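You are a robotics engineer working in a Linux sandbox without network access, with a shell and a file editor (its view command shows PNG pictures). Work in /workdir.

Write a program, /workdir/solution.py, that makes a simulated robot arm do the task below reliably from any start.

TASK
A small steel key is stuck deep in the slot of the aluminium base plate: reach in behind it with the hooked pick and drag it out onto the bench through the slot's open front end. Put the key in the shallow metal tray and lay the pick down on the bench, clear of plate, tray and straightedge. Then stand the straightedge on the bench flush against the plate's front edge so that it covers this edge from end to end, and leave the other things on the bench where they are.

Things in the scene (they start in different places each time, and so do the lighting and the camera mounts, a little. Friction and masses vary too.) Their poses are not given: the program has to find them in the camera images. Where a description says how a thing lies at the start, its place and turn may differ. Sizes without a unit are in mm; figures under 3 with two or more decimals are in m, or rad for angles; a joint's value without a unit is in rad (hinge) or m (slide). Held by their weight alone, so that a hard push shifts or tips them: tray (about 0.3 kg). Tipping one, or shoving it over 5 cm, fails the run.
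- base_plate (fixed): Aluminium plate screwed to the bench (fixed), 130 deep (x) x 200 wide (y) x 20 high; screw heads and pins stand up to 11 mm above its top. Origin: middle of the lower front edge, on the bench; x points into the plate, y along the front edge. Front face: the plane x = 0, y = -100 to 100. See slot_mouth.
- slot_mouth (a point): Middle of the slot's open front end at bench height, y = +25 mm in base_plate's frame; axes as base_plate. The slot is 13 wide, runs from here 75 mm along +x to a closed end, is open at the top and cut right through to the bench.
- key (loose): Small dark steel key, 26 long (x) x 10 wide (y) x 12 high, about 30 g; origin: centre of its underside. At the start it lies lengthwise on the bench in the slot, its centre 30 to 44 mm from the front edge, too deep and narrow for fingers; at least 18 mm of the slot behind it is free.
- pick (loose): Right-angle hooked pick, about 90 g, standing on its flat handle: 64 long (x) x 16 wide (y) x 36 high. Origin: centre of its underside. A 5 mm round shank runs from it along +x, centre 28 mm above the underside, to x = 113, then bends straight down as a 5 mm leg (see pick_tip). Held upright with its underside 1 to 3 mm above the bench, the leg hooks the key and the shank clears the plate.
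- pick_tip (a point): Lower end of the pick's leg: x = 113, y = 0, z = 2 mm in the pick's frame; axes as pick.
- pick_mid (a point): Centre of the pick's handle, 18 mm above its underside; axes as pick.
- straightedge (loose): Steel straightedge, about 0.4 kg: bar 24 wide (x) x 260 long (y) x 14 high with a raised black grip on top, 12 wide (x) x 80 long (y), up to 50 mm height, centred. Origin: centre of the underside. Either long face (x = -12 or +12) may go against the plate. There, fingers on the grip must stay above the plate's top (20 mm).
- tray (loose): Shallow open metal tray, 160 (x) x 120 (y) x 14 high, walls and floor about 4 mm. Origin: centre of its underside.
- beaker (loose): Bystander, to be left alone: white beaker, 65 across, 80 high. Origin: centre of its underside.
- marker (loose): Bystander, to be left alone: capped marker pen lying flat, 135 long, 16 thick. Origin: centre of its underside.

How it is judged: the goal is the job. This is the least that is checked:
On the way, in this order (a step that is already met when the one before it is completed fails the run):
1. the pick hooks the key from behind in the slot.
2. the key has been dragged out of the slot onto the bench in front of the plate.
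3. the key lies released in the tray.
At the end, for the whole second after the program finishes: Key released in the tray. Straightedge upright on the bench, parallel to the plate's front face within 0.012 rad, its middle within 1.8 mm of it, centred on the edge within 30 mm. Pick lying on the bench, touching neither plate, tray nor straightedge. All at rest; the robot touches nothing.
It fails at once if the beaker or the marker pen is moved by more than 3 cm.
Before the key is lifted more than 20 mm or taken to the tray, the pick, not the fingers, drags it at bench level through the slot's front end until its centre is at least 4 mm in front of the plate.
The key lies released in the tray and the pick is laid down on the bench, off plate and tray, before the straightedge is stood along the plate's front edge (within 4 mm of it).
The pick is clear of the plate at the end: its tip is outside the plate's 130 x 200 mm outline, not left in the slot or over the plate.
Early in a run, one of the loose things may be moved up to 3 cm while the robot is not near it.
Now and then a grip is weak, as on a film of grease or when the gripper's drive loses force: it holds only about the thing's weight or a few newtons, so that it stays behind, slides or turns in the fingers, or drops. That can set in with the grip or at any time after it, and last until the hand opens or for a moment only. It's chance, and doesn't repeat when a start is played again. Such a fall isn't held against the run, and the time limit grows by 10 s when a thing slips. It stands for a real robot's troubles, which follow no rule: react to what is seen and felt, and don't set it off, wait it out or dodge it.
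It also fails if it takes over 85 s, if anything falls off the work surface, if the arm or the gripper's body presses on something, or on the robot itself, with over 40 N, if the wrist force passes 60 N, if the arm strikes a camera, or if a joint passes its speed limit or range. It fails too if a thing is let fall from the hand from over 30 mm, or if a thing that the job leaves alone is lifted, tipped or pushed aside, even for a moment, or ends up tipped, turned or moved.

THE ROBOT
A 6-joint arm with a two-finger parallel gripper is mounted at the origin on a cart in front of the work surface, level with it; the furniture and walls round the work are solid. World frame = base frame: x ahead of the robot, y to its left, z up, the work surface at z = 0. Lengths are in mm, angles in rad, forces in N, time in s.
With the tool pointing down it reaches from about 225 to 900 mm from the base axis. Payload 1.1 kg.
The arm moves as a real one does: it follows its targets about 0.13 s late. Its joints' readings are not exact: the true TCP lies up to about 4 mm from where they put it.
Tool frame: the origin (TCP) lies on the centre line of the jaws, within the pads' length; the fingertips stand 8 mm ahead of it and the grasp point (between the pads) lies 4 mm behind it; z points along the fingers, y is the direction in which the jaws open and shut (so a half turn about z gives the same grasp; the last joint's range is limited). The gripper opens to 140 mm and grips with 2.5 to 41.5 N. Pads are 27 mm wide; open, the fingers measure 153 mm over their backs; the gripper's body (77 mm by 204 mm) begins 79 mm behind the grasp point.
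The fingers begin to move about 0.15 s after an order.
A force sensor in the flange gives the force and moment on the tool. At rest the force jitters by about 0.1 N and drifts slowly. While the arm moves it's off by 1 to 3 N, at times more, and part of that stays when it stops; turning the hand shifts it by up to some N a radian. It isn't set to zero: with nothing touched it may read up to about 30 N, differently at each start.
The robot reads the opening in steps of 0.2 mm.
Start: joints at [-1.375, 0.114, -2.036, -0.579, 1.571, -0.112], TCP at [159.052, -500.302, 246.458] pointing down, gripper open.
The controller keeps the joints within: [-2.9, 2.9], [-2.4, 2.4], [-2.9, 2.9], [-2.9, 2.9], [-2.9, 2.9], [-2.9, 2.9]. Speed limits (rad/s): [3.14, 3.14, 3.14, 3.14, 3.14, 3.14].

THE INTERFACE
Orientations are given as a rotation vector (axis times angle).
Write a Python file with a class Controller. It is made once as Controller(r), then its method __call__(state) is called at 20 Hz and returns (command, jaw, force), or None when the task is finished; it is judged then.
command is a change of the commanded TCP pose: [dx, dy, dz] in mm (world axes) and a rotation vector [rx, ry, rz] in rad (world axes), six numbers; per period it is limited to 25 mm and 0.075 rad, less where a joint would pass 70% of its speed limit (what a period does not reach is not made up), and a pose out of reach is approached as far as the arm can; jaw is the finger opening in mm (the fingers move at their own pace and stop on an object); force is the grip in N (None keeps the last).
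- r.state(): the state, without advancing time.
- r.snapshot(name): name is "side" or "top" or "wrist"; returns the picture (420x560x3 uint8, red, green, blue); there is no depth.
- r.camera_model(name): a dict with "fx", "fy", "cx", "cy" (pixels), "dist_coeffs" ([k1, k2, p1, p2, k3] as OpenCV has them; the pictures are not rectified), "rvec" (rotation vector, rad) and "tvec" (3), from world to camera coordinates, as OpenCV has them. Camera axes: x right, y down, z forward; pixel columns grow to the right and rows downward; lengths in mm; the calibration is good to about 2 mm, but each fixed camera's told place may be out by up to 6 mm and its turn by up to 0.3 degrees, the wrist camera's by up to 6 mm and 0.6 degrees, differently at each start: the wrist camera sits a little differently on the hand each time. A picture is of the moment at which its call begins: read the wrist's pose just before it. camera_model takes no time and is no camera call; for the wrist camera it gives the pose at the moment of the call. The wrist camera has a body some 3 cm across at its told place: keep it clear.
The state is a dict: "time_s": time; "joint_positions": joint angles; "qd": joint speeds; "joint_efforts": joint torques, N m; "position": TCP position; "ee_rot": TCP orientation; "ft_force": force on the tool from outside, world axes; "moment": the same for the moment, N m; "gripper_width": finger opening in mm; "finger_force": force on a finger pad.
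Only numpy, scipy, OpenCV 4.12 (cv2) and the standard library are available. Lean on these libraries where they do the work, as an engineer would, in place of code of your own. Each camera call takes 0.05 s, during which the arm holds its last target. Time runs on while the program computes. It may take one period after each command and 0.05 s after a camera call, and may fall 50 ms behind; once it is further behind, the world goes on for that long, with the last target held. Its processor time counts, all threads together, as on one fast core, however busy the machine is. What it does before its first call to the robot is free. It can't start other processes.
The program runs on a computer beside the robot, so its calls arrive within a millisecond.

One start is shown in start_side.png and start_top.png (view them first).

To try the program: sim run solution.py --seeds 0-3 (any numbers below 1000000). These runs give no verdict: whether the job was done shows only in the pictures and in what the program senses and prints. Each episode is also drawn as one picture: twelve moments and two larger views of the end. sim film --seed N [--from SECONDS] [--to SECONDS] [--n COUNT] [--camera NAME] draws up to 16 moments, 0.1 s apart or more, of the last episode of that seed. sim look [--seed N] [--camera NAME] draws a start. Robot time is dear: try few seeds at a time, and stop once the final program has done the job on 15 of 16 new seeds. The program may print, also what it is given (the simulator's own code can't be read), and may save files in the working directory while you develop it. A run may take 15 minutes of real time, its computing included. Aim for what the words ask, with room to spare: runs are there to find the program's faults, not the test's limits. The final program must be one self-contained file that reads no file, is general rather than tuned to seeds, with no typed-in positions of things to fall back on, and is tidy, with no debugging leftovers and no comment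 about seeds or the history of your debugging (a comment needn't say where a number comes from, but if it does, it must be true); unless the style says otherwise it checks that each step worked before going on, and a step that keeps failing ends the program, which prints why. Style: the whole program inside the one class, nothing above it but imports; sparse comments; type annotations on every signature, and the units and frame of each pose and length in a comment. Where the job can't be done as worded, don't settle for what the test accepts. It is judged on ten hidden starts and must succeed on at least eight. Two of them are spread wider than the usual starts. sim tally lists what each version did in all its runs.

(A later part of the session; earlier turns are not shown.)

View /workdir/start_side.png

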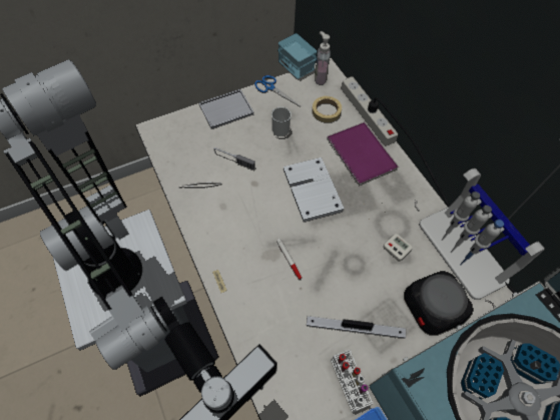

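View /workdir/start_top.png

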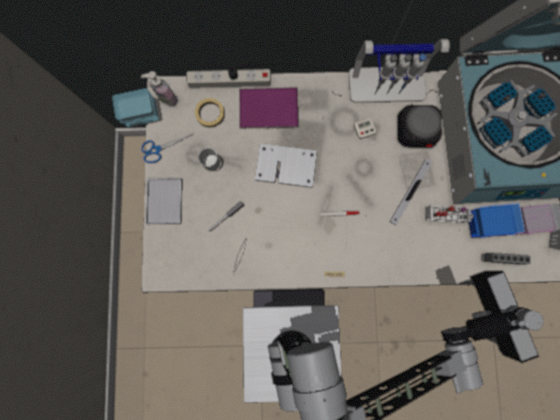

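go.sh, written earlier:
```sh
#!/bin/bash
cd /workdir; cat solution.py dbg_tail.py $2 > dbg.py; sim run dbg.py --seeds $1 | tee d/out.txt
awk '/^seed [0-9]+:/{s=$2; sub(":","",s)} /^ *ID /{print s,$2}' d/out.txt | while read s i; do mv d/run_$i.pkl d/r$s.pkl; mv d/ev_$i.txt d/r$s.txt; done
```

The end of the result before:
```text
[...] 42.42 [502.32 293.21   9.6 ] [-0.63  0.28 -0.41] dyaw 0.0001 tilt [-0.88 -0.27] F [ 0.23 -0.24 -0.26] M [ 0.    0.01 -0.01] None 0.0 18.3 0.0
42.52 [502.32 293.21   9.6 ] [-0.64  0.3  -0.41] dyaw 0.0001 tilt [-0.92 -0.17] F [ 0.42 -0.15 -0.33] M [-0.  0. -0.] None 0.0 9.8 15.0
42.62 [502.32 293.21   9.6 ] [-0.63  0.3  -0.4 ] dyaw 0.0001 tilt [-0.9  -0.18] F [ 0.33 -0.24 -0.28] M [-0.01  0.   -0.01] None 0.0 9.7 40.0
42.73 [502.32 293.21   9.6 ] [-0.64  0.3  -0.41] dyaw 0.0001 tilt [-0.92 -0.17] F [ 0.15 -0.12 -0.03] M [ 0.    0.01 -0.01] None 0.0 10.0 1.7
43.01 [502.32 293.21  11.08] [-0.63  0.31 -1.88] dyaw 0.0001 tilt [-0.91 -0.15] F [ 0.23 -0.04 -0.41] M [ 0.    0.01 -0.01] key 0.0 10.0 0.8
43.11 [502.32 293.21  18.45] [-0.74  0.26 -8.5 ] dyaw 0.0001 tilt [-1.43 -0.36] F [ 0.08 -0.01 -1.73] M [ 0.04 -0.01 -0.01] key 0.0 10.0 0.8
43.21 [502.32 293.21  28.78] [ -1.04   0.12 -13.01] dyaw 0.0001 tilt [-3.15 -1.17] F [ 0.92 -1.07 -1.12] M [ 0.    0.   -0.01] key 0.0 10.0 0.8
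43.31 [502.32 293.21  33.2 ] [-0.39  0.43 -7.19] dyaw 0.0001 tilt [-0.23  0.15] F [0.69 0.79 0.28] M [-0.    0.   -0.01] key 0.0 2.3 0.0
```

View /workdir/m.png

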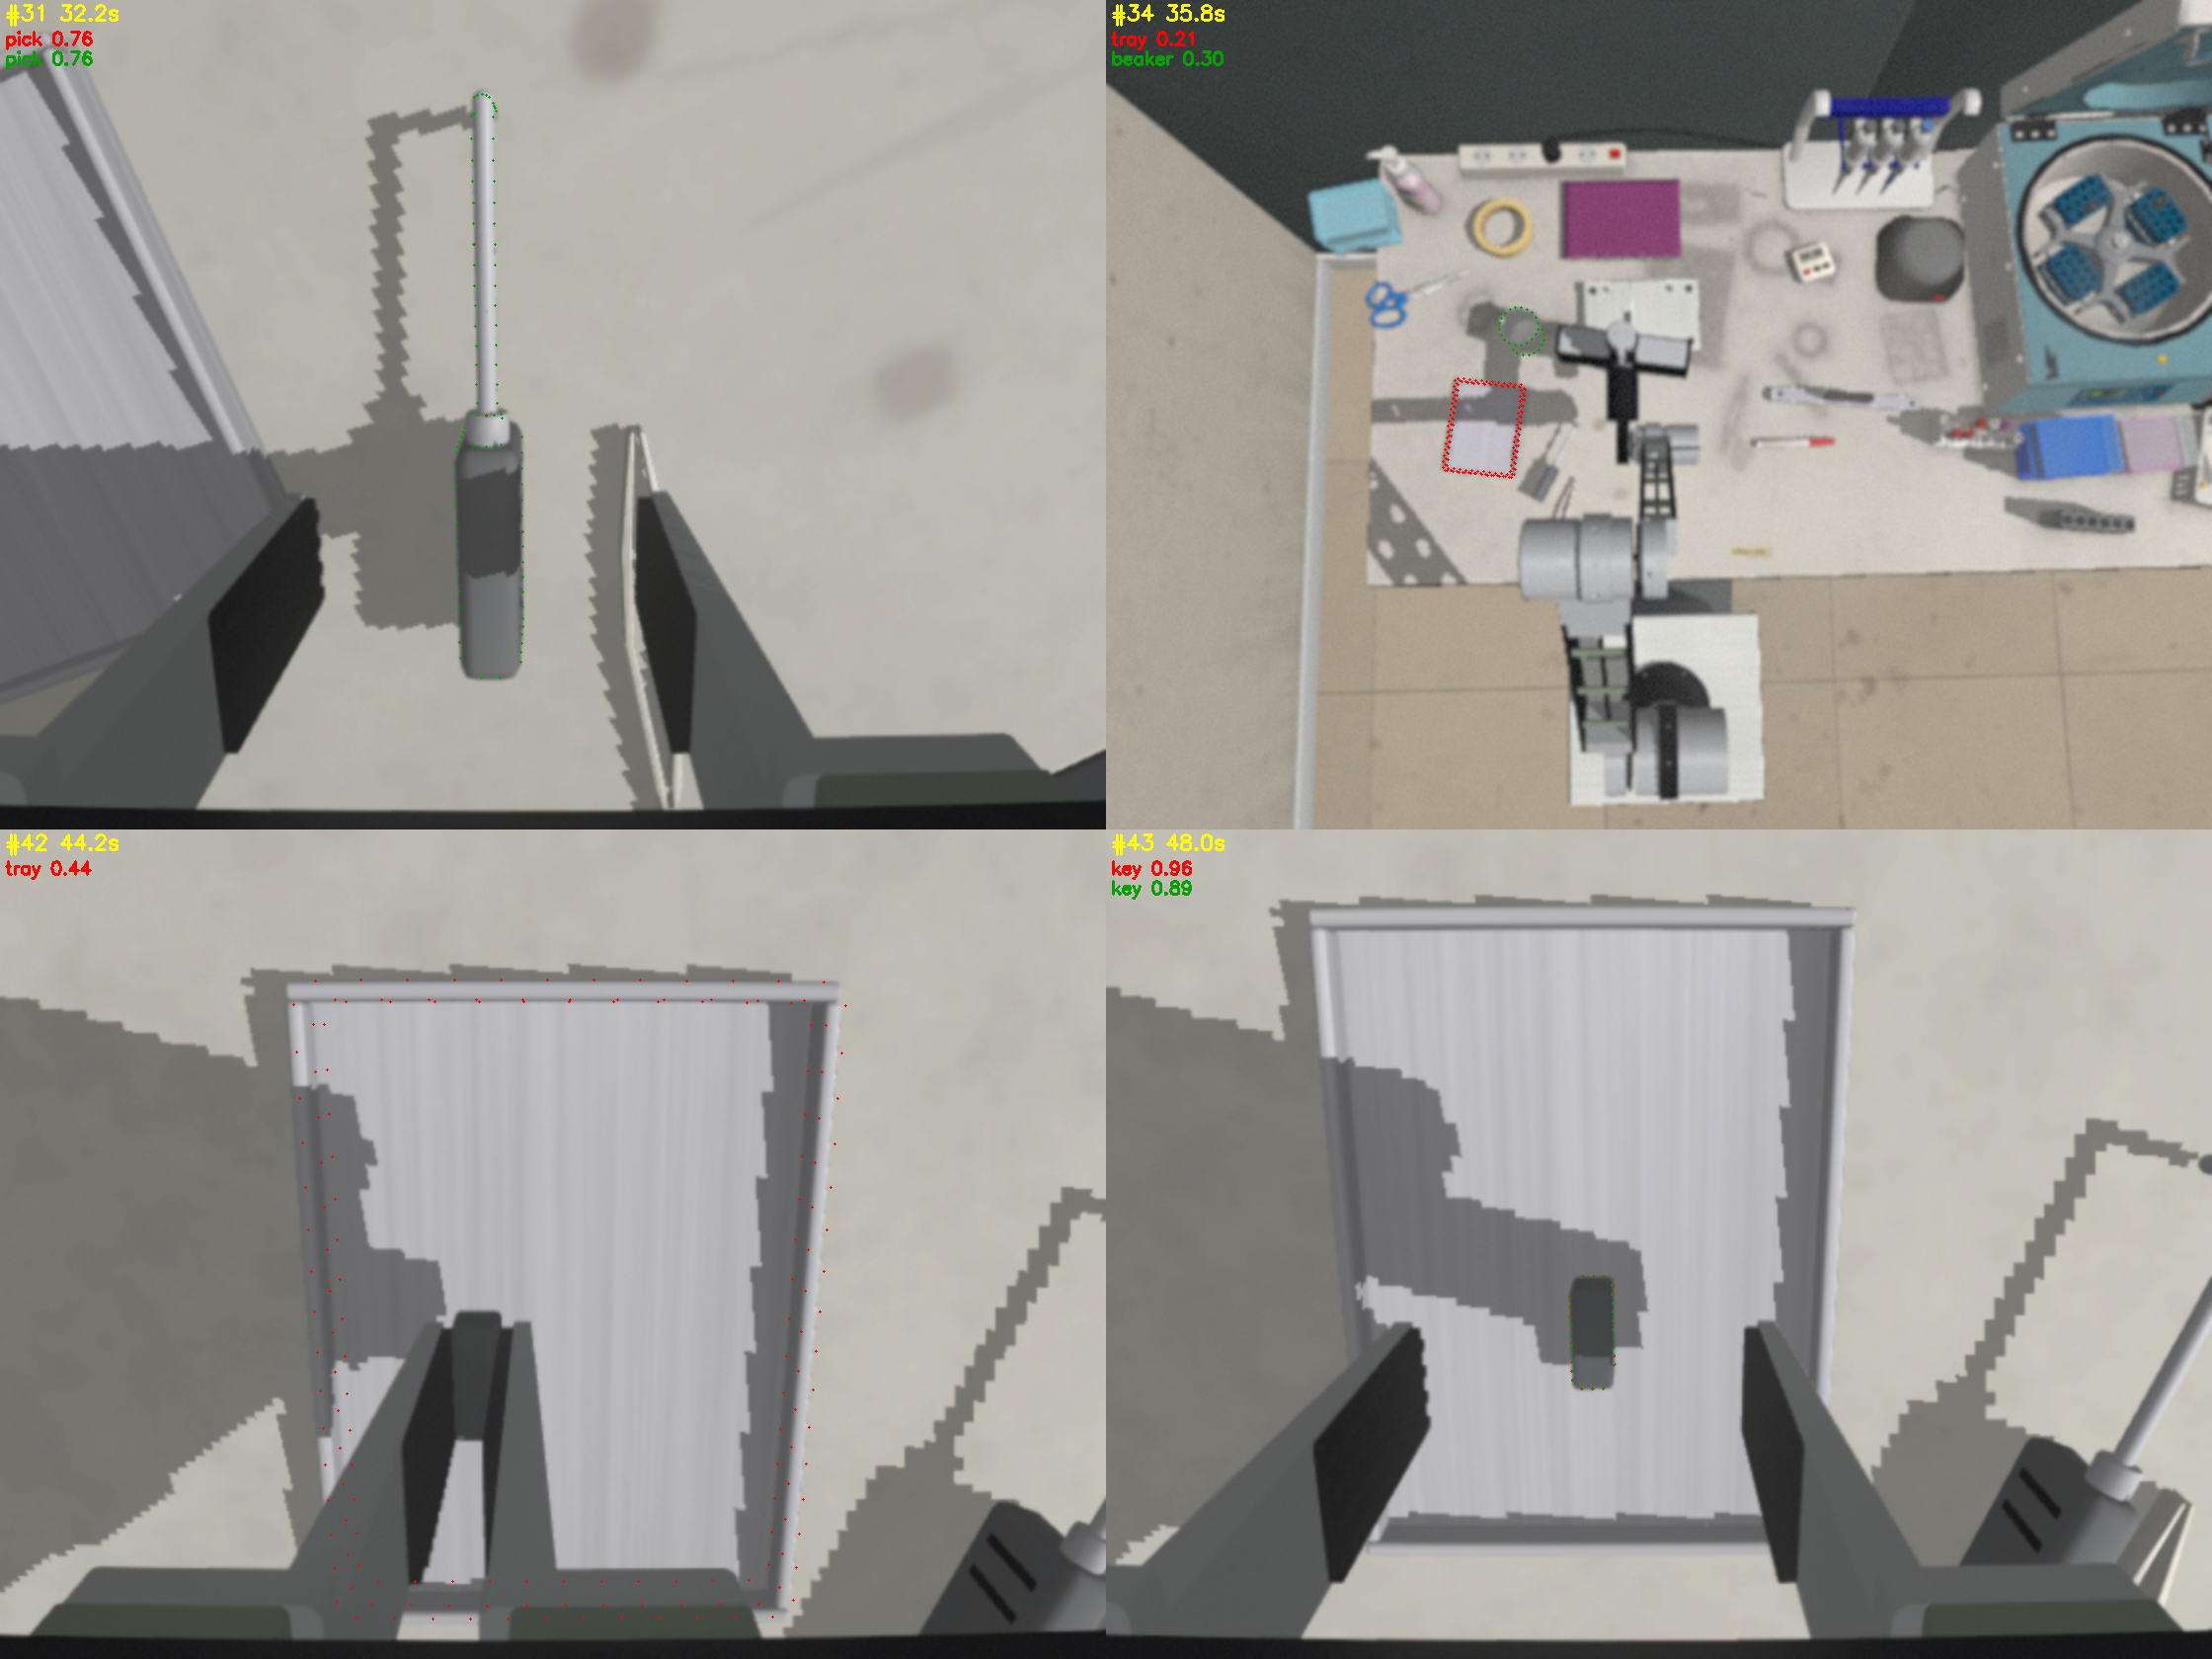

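```bash
cd /workdir && wc -l solution.py && sed -n 1,420p solution.py
```

```bash
cd /workdir && sed -n 420,800p solution.py
```

```bash
cd /workdir && sed -n 800,1300p solution.py; cat go.sh dbg_tail.py; sim tally
```

```text
1182 solution.py
from __future__ import annotations

from typing import Any, Callable, Generator, Sequence

import cv2
import numpy as np
from scipy.spatial.transform import Rotation


class Controller:
    """Draws the key out with the pick, puts it in the tray and stands the straightedge ("bar") at the plate.

    Lengths are in mm, angles in rad, forces in N. A `pose` is (x, y, z, yaw) in the world frame and a
    `frame` is a 4 x 4 matrix to the world frame, unless noted. The hand frame is the tool frame turned
    half round its x axis: origin at the TCP, x towards the wrist camera, z up.
    """

    PERIOD = 0.05  # s
    WRIST_RANGE = 2.82  # rad, last joint
    WORK_AREA = ((250.0, 780.0), (-540.0, 580.0))  # mm, world x and y in which things are looked for
    MAP_CORNER = np.array([100.0, -750.0])  # mm, world
    MAP_CELL = 2.0  # mm
    MAP_SIZE = (450, 750)  # cells
    FINGERTIP = 8.0  # mm below the TCP
    FIRM = 40.0  # N
    CARRY_SPEED = 220.0  # mm/s
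    SLOT_Y = 25.0  # mm, plate frame
    HOOK_X = 66.0  # mm, plate frame: middle of the slot's free end
    KEY_OUT_X = -29.0  # mm, plate frame: here the fingers have room round the key
    TIP_X = 113.0  # mm, pick frame
    OVER_PLATE = 26.0  # mm, pick's underside above the bench while its leg crosses the plate
    # Grasps, in the thing's frame: TCP x (mm), hand yaw, thickness (mm), fingertip height (mm), handicap.
    GRASPS = {
        "pick": [(17, 0, 16, 5, 0), (0, np.pi, 16, 5, 100)],
        "fallen left": [(0, 0, 36, 3, 0), (0, np.pi, 36, 3, 0)],
        "fallen right": [(0, 0, 36, 3, 0), (0, np.pi, 36, 3, 0)],
        "key": [(x, yaw, 10, 2.5, abs(x)) for x in (0, -9, 9) for yaw in (0, np.pi)]
               + [(0, yaw, 26, 2.5, 12) for yaw in (-np.pi / 2, np.pi / 2)],
        "bar": [(0, -np.pi / 2, 12, 26, 0), (0, np.pi / 2, 12, 26, 0)],
    }

    class Setback(Exception):
        """A step went wrong and may be tried again."""

    class Failure(Exception):
        """The job cannot go on."""

    class Shape:
        """The edges of a rigid thing as sample points, and boxes that fill it; mm, in its own frame."""

        def __init__(self, level: float, spacing: float, period: float, compact: bool = False) -> None:
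            self.level = level  # height of the plane in which it is searched for
            self.spacing = spacing
            self.period = period  # turn after which it looks the same
            self.compact = compact  # so small that a match needs every side
            # One row per point: place, tangent, the two faces' normals, rounding, darkness, weight.
            self.rows = np.zeros((0, 15))
            self.solids = np.zeros((0, 2, 3))

        def edge(self, a: np.ndarray, b: np.ndarray, face1: Sequence[float], face2: Sequence[float],
                 radius: float = 0.0, dark: bool = True, weight: float = 1.0) -> None:
            length = np.linalg.norm(b - a)
            count = max(1, round(length / self.spacing))
            rest = np.r_[(b - a) / length, face1, face2, radius, dark, weight]
            self.rows = np.vstack([self.rows] + [np.r_[a + (b - a) * (i + 0.5) / count, rest] for i in range(count)])

        def prism(self, outline: list, z0: float, z1: float, radius: float = 0.0,
                  dark: bool = False, weight: float = 1.0) -> None:
            """Upper and lower edges of an anticlockwise outline."""
            for a, b in zip(outline, outline[1:] + outline[:1]):
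                out = np.array([b[1] - a[1], a[0] - b[0], 0.0])
                if np.linalg.norm(out) > 1:
                    out /= np.linalg.norm(out)
                    self.edge(np.r_[a, z1], np.r_[b, z1], (0, 0, 1), out, radius, dark, weight)
                    self.edge(np.r_[a, z0], np.r_[b, z0], (0, 0, -1), out, radius, dark,
                              weight / 2 if z0 <= radius else weight)

        def box(self, low: tuple, high: tuple, radius: float = 0.0, dark: bool = False, weight: float = 1.0) -> None:
            (x0, y0, z0), (x1, y1, z1) = np.add(low, radius), np.subtract(high, radius)
            self.prism([(x0, y0), (x1, y0), (x1, y1), (x0, y1)], z0, z1, radius, dark, weight)
            if z1 - z0 > 15:
                for x, nx in ((x0, -1), (x1, 1)):
                    for y, ny in ((y0, -1), (y1, 1)):
                        self.edge(np.r_[x, y, z0], np.r_[x, y, z1], (nx, 0, 0), (0, ny, 0), radius, dark, weight)
            self.solid(np.add(low, radius / 3), np.subtract(high, radius / 3))

        def spot(self, centre: tuple, radius: float, count: int, weight: float) -> None:
            """A dark, level disc."""
            for angle in np.arange(count) * 2 * np.pi / count:
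                out = np.array([np.cos(angle), np.sin(angle), 0.0])
                row = np.r_[centre + radius * out, -out[1], out[0], 0, 0, 0, 1, 1e-3 * out - (0, 0, 1), 0, 1, weight]
                self.rows = np.vstack([self.rows, row])

        def solid(self, low: Sequence[float], high: Sequence[float]) -> None:
            self.solids = np.concatenate([self.solids, [[np.add(low, 0.2), np.subtract(high, 0.2)]]])

        def seen_from(self, eye: np.ndarray) -> tuple[np.ndarray, np.ndarray, np.ndarray, np.ndarray]:
            """Visible edge points, their tangents (outside to the right), darkness and weight."""
            point, tangent, face1, face2 = (self.rows[:, i:i + 3] for i in (0, 3, 6, 9))
            radius, dark, weight = self.rows[:, 12:].T
            sight = eye - point
            front1, front2 = (face1 * sight).sum(1) > 0, (face2 * sight).sum(1) > 0
            rim = front1 != front2
            out = np.cross(tangent, sight)
            sign = np.where((out * (face1 + face2)).sum(1) < 0, -1.0, 1.0)[:, None]
            point = point + radius[:, None] * sign * out / (np.linalg.norm(out, axis=1, keepdims=True) + 1e-9)
            cuts = (self.solids[:, :, None] - point) / (sight + 1e-9)
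            enter, leave = cuts.min(1).max(2), cuts.max(1).min(2)
            hidden = ((enter < leave) & (leave > 0)).any(0)
            keep = (rim | (front1 & front2 & (radius == 0))) & ~hidden
            return point[keep], (sign * tangent)[keep], (dark * rim)[keep] > 0, weight[keep]

        def footprint(self) -> np.ndarray:
            """Points along the middle of each box's underside."""
            lines = []
            for low, high in self.solids:
                axis = int(np.argmax((high - low)[:2]))
                count = int((high - low)[axis] / 14) + 2
                line = np.tile(np.r_[(low + high)[:2] / 2, low[2]], (count, 1))
                line[:, axis] = np.linspace(low[axis], high[axis], count)
                lines.append(line)
            return np.vstack(lines)

    class View:
        """A picture, its camera's frame, and which pixels are free of the gripper."""

        def __init__(self, image: np.ndarray, model: dict, camera: np.ndarray) -> None:
            self.image = image.astype(np.float32)
            self.focal = np.array([model["fx"], model["fy"]])
            self.centre = np.array([model["cx"], model["cy"]])
            self.k1, self.k2 = model["dist_coeffs"][:2]
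            self.camera = camera
            self.free = np.zeros(image.shape[:2], np.float32)
            self.free[3:-3, 3:-3] = 1

        def project(self, points: np.ndarray, frame: np.ndarray) -> np.ndarray:
            """Pixels of points given in `frame`, mm."""
            move = np.linalg.solve(self.camera, frame)
            local = points @ move[:3, :3].T + move[:3, 3]
            flat = local[..., :2] / np.maximum(local[..., 2:], 1.0)
            r2 = np.minimum((flat ** 2).sum(-1, keepdims=True), 2.0)
            return flat * (1 + self.k1 * r2 + self.k2 * r2 ** 2) * self.focal + self.centre

        def grid(self, xs: np.ndarray, ys: np.ndarray, z: float) -> np.ndarray:
            """Pixels of a level grid; mm, world."""
            return self.project(np.stack(np.meshgrid(xs, ys, [z], indexing="ij"), -1)[:, :, 0], np.eye(4))

        def eye(self, frame: np.ndarray) -> np.ndarray:
            """The camera's place in `frame`, mm."""
            return np.linalg.solve(frame, self.camera)[:3, 3]

        def hide(self, points: np.ndarray, frame: np.ndarray, border: int = 0) -> None:
            """Mask the hull of points (mm, in `frame`) and `border` pixels round it."""
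            hull = cv2.convexHull(self.project(points, frame).round().astype(np.int32))
            cv2.fillConvexPoly(self.free, hull, 0)
            cv2.polylines(self.free, [hull], True, 0, 2 * border + 1)

        @staticmethod
        def sample(image: np.ndarray, pixels: np.ndarray) -> np.ndarray:
            return cv2.remap(image, pixels.astype(np.float32), None, cv2.INTER_LINEAR)

    def __init__(self, r: Any) -> None:
        cv2.setNumThreads(1)
        self.shapes = self.build_shapes()
        self.rng = np.random.default_rng(0)
        self.robot = r
        self.state = r.state()
        self.at = self.pose_of(self.hand())  # pose asked of the hand, yaw not wrapped
        self.jaw, self.force = 80.0, self.FIRM  # opening in mm, grip in N
        self.mount = np.linalg.solve(self.hand(), self.told_camera(r.camera_model("wrist")))  # camera to hand frame
        self.top_shift = np.zeros(3)  # mm, world: correction of the top camera's place
        self.bench = 0.0  # mm, height of the bench by the arm's readings
        self.poses: dict[str, np.ndarray] = {}
        self.rivals: dict[str, list[np.ndarray]] = {}  # less likely poses in the top picture
        self.top_scores: dict[str, float] = {}
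        self.confirmed: set[str] = set()  # things whose pose comes from the wrist camera
        self.clutter = np.zeros(self.MAP_SIZE, bool)
        self.pick = "pick"  # name of the shape that shows how the pick lies
        self.holding: str | None = None
        self.held = np.eye(4)  # held thing to hand frame
        self.held_width = 0.0  # mm
        self.seat: tuple | None = None  # how the held thing sat in the wrist picture when it was grasped
        self.tries = 0  # failed tries of the present step
        self.handled = False  # whether anything has been grasped yet
        self.dragged = False  # whether the key may have been moved
        self.script = self.run()

    def __call__(self, state: dict) -> tuple[list[float], float, float] | None:
        self.state = state
        try:
            return next(self.script, None)
        except (self.Failure, self.Setback) as reason:
            print(f"Stopped at {state['time_s']:.1f} s: {reason}")
            return None

    # ---- The job ----

    def run(self) -> Generator:
        self.survey()
        for step in (self.measure_plate, self.draw_key, self.park_pick, self.stow_key, self.stand_bar):
            for self.tries in range(5):
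                try:
                    yield from step()
                    break
                except self.Setback as reason:
                    print(f"{self.state['time_s']:.1f} s, {step.__name__}: {reason}")
                    yield from self.let_go()
            else:
                raise self.Failure(f"{step.__name__} keeps failing")
        print(f"Done at {self.state['time_s']:.1f} s")

    def measure_plate(self) -> Generator:
        guess = self.poses["plate"]
        self.jaw = 80.0
        yield from self.travel(self.compose(guess, (self.rng.uniform(0, 8), 13, 135, 0)))
        self.calibrate_wrist()
        view = self.look()
        pose, support = self.find(view, "plate", guess, 45)[0]
        pose, support = self.refit(view, "plate", pose, (1, 1, 3, 0.005))
        if support < 0.4:
            raise self.Setback("the wrist camera does not see the plate")
        self.bench = pose[2]
        self.top_shift = pose[:3] - guess[:3]
        for other in list(self.poses.values()) + sum(self.rivals.values(), []):
            other[:3] += self.top_shift
        self.poses["plate"] = pose

    def draw_key(self) -> Generator:
        yield from self.fetch_pick()
        if self.pick != "pick":
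            raise self.Failure("the pick has fallen over and cannot hook the key")
        if np.cos(self.pose_of(self.held)[3]) < 0:
            # The wrist's range only allowed a grasp facing away from the tip: turn the pick and take it anew.
            yield from self.carry(self.free_places((-1.4, -0.9, 0.9, 1.4), graspable=True))
            yield from self.let_go()
            yield from self.fetch_pick()
        self.refresh("marker", "beaker", "bar")
        # The leg crosses the plate beside the slot, so that a slip cannot push the key deeper in.
        beside = self.SLOT_Y + 40
        yield from self.carry([self.tip_at(-30, beside, 0)])
        try:
            for drags_left in (2, 1, 0):
                yield from self.rise(max(0.0, self.OVER_PLATE - self.lift()))
                yield from self.wait(2)
                self.check_grip()
                yield from self.move(self.tip_at(30 if self.dragged else 45, beside, self.OVER_PLATE), speed=150)
                yield from self.settle()
                hook = self.inspect_slot()
                if hook is None:
                    return
                if not drags_left:
                    raise self.Setback("the key does not come out")
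                yield from self.hook_and_drag(hook)
        except self.Setback:
            yield from self.back_out()
            raise

    def back_out(self) -> Generator:
        """Bring a pick whose leg is above the plate to where it can be set down."""
        if self.holding and self.lift() > 5:
            x, y = self.relative(self.poses["plate"], self.compose(self.held_pose(), (self.TIP_X, 0, 0, 0)))[:2]
            if x > -8:
                self.dragged |= abs(y - self.SLOT_Y) < 8
                yield from self.move(self.tip_at(-14, y, self.lift(), self.drag_skew(-14, y)), speed=80)

    def inspect_slot(self) -> float | None:
        """Where to lower the leg (mm, plate x), or None if the key lies out on the bench."""
        view = self.check_grip()
        plate, support = self.refit(view, "plate", self.poses["plate"], (1.5, 1.5, 0.01, 0.001))
        if support > 0.35:
            self.poses["plate"] = plate
        if not self.dragged:
            return self.HOOK_X
        key, support = self.find(view, "key", self.on_plate(-5, self.SLOT_Y), 45)[0]
        if support < 0.45:
            return self.HOOK_X
        x = self.relative(self.poses["plate"], key)[0]
        if x > self.KEY_OUT_X + 11:
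            return min(self.HOOK_X, x + 23)
        self.poses["key"] = key
        self.confirmed.add("key")
        return None

    def hook_and_drag(self, hook: float) -> Generator:
        """Lower the leg into the slot at `hook` (mm, plate x) and draw it out through the mouth."""
        yield from self.move(self.tip_at(hook, self.SLOT_Y, self.OVER_PLATE), speed=150)
        yield from self.settle(exact=True)
        self.check_grip()
        touched = yield from self.touch((0, 0, -1), self.OVER_PLATE + 5, slow_after=self.OVER_PLATE - 4)
        if not touched or self.lift() > 5:
            raise self.Setback("the pick does not reach the bench in the slot")
        self.check_grip()
        ground = self.lift()
        yield from self.rise(2)

        end = self.KEY_OUT_X + 15.5
        skew = self.drag_skew(end, self.SLOT_Y)
        path = [self.tip_at(hook + (end - hook) * share, self.SLOT_Y, ground + 2, skew * share)
                for share in np.arange(1, 8) / 7]
        self.dragged = True
        yield from self.move(*path, speed=50)
        yield from self.wait(2)
        self.check_grip()
        yield from self.move(self.tip_at(end + 3, self.SLOT_Y, ground + 2, skew), speed=50)

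    def drag_skew(self, x: float, y: float) -> float:
        """Least turn about the tip that keeps the handle off other things, the tip at x, y (mm, plate frame)."""
        heights = self.height_map(20, self.pick, "plate", "key")
        handle = self.shapes["pick"].footprint()[:6]
        for skew in (0.0, -0.15, 0.15, -0.3, 0.3, -0.5, 0.5, -0.7, 0.7):
            pose = self.compose(self.tip_at(x, y, 0, skew), self.pose_of(self.held))
            if not self.under(heights, pose, handle).any():
                return skew
        return 0.0

    def park_pick(self) -> Generator:
        if not self.holding:
            yield from self.locate_pick()
            if self.pick_room(self.poses[self.pick]) > 12:
                return
            yield from self.grasp(self.pick)
        yield from self.carry(self.free_places((-1.0, -0.5, 0.0, 0.5, 1.0)))
        yield from self.let_go()
        yield from self.locate_pick()
        if self.pick_room(self.poses[self.pick]) < 8:
            raise self.Setback("the pick does not lie clear")

    def stow_key(self) -> Generator:
        yield from self.locate("key")
        if self.in_tray(self.poses["key"]):
            return
        yield from self.grasp("key")
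        self.refresh("tray", "beaker")
        tray = self.poses["tray"]
        yaw = self.nearest_yaw(tray, tray[3], np.pi)
        short = self.compose(np.r_[tray[:3], yaw], (-25, 0, 0, 0))
        yield from self.carry([short], least=24)
        found, support = self.find(self.look(), "tray", tray, 45)[0]
        if support > 0.35:
            tray = self.poses["tray"] = found
        yield from self.move(np.r_[self.compose(np.r_[tray[:3], yaw], (-20, 0, 0, 0))[:2], self.at[2:]], speed=150)
        yield from self.let_go()
        yield from self.locate("key")
        if not self.in_tray(self.poses["key"]):
            raise self.Setback("the key is not in the tray")

    def stand_bar(self) -> Generator:
        self.refresh("marker", "beaker", *({"bar"} - self.confirmed))
        yield from self.locate("bar")
        yield from self.grasp("bar")
        along = self.bar_shift()
        yield from self.carry([self.hand_for(self.on_plate(-40, along, 0, turn)) for turn in (0, np.pi)])
        turn = np.pi * round(self.relative(self.poses["plate"], self.held_pose())[3] / np.pi)
        yield from self.move(self.hand_for(self.on_plate(-16, along, min(self.lift(), 12), turn)), speed=100)
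        yield from self.settle(exact=True)
        self.check_grip()
        if not (yield from self.touch((0, 0, -1), self.lift() + 5, slow_after=self.lift() - 4, limit=6)):
            raise self.Setback("the straightedge does not reach the bench")
        yield from self.rise(0.8)
        yield from self.press_flush()
        yield from self.release()
        yield from self.check_bar()

    def press_flush(self) -> Generator:
        """Push the straightedge against the plate and turn the hand until it bears evenly."""
        inward = self.frame(self.poses["plate"])[:3, 0]
        unloaded = self.state["moment"][2]
        if not (yield from self.touch(inward, 10, slow_after=0, limit=5)):
            raise self.Setback("the straightedge does not reach the plate")
        for push in [0.5] * 4 + [0.0] * 10 + [-0.5] * 3:
            turn = np.clip(0.0025 * (self.state["moment"][2] - unloaded), -0.0012, 0.0012)
            yield from self.step(np.r_[push * inward, turn])
        yield from self.step(np.array([0, 0, -0.6, 0]))
        yield from self.wait(2)

    def check_bar(self) -> Generator:
        self.jaw = 80.0
        yield from self.travel(self.on_plate(-10, 13, 135))
        view = self.look()
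        plate, _ = self.refit(view, "plate", self.poses["plate"], (2, 2, 2, 0.005))
        view.hide(self.shapes["plate"].rows[:, :3] * (1, 1, 0) + (0, 0, 20), self.frame(plate), 2)
        bar, support = self.find(view, "bar", np.r_[self.poses["bar"][:2], plate[2], 0], 30)[0]
        x, y, _, yaw = self.relative(plate, bar)
        gap, skew = -12 - x, self.wrap(yaw, np.pi)
        print(f"Straightedge: gap {gap:.2f} mm, skew {skew:.4f} rad, off centre {y:.1f} mm")
        if support > 0.35:
            self.poses["bar"] = bar
        # Room to spare is demanded as long as there is time for another try.
        allowed = 0.72 if self.state["time_s"] < 68 else 1.0
        if support < 0.35 or gap > 1.8 * allowed or abs(skew) > 0.012 * allowed or abs(y) > 26:
            raise self.Setback("the straightedge is not flush")

    def bar_shift(self) -> float:
        """Least shift along the plate's edge (mm, plate y) that keeps the straightedge off other things."""
        points = self.shapes["bar"].footprint()
        for margin in (25, 16):
            heights = self.height_map(margin, "bar", "plate")
            for shift in (0.0, -9.0, 9.0, -18.0, 18.0):
                if not any(self.under(heights, self.on_plate(x, shift), points).any() for x in (-12, -26)):
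                    return shift
        return 0.0

    # ---- Finding and holding things ----

    def fetch_pick(self) -> Generator:
        yield from self.locate_pick()
        yield from self.grasp(self.pick)

    def locate_pick(self) -> Generator:
        """Find the pick; once it has been handled it may also lie on either side."""
        kinds = ["pick", "fallen left", "fallen right"] if self.handled else ["pick"]
        kinds.sort(key=lambda kind: kind != self.pick)
        found = yield from self.locate(*kinds)
        if found != self.pick:
            del self.poses[self.pick]
            self.pick = found

    def locate(self, *names: str) -> Generator:
        """Bring the hand over a thing that may have any of these shapes; returns the name of the one seen."""
        name = names[0]
```

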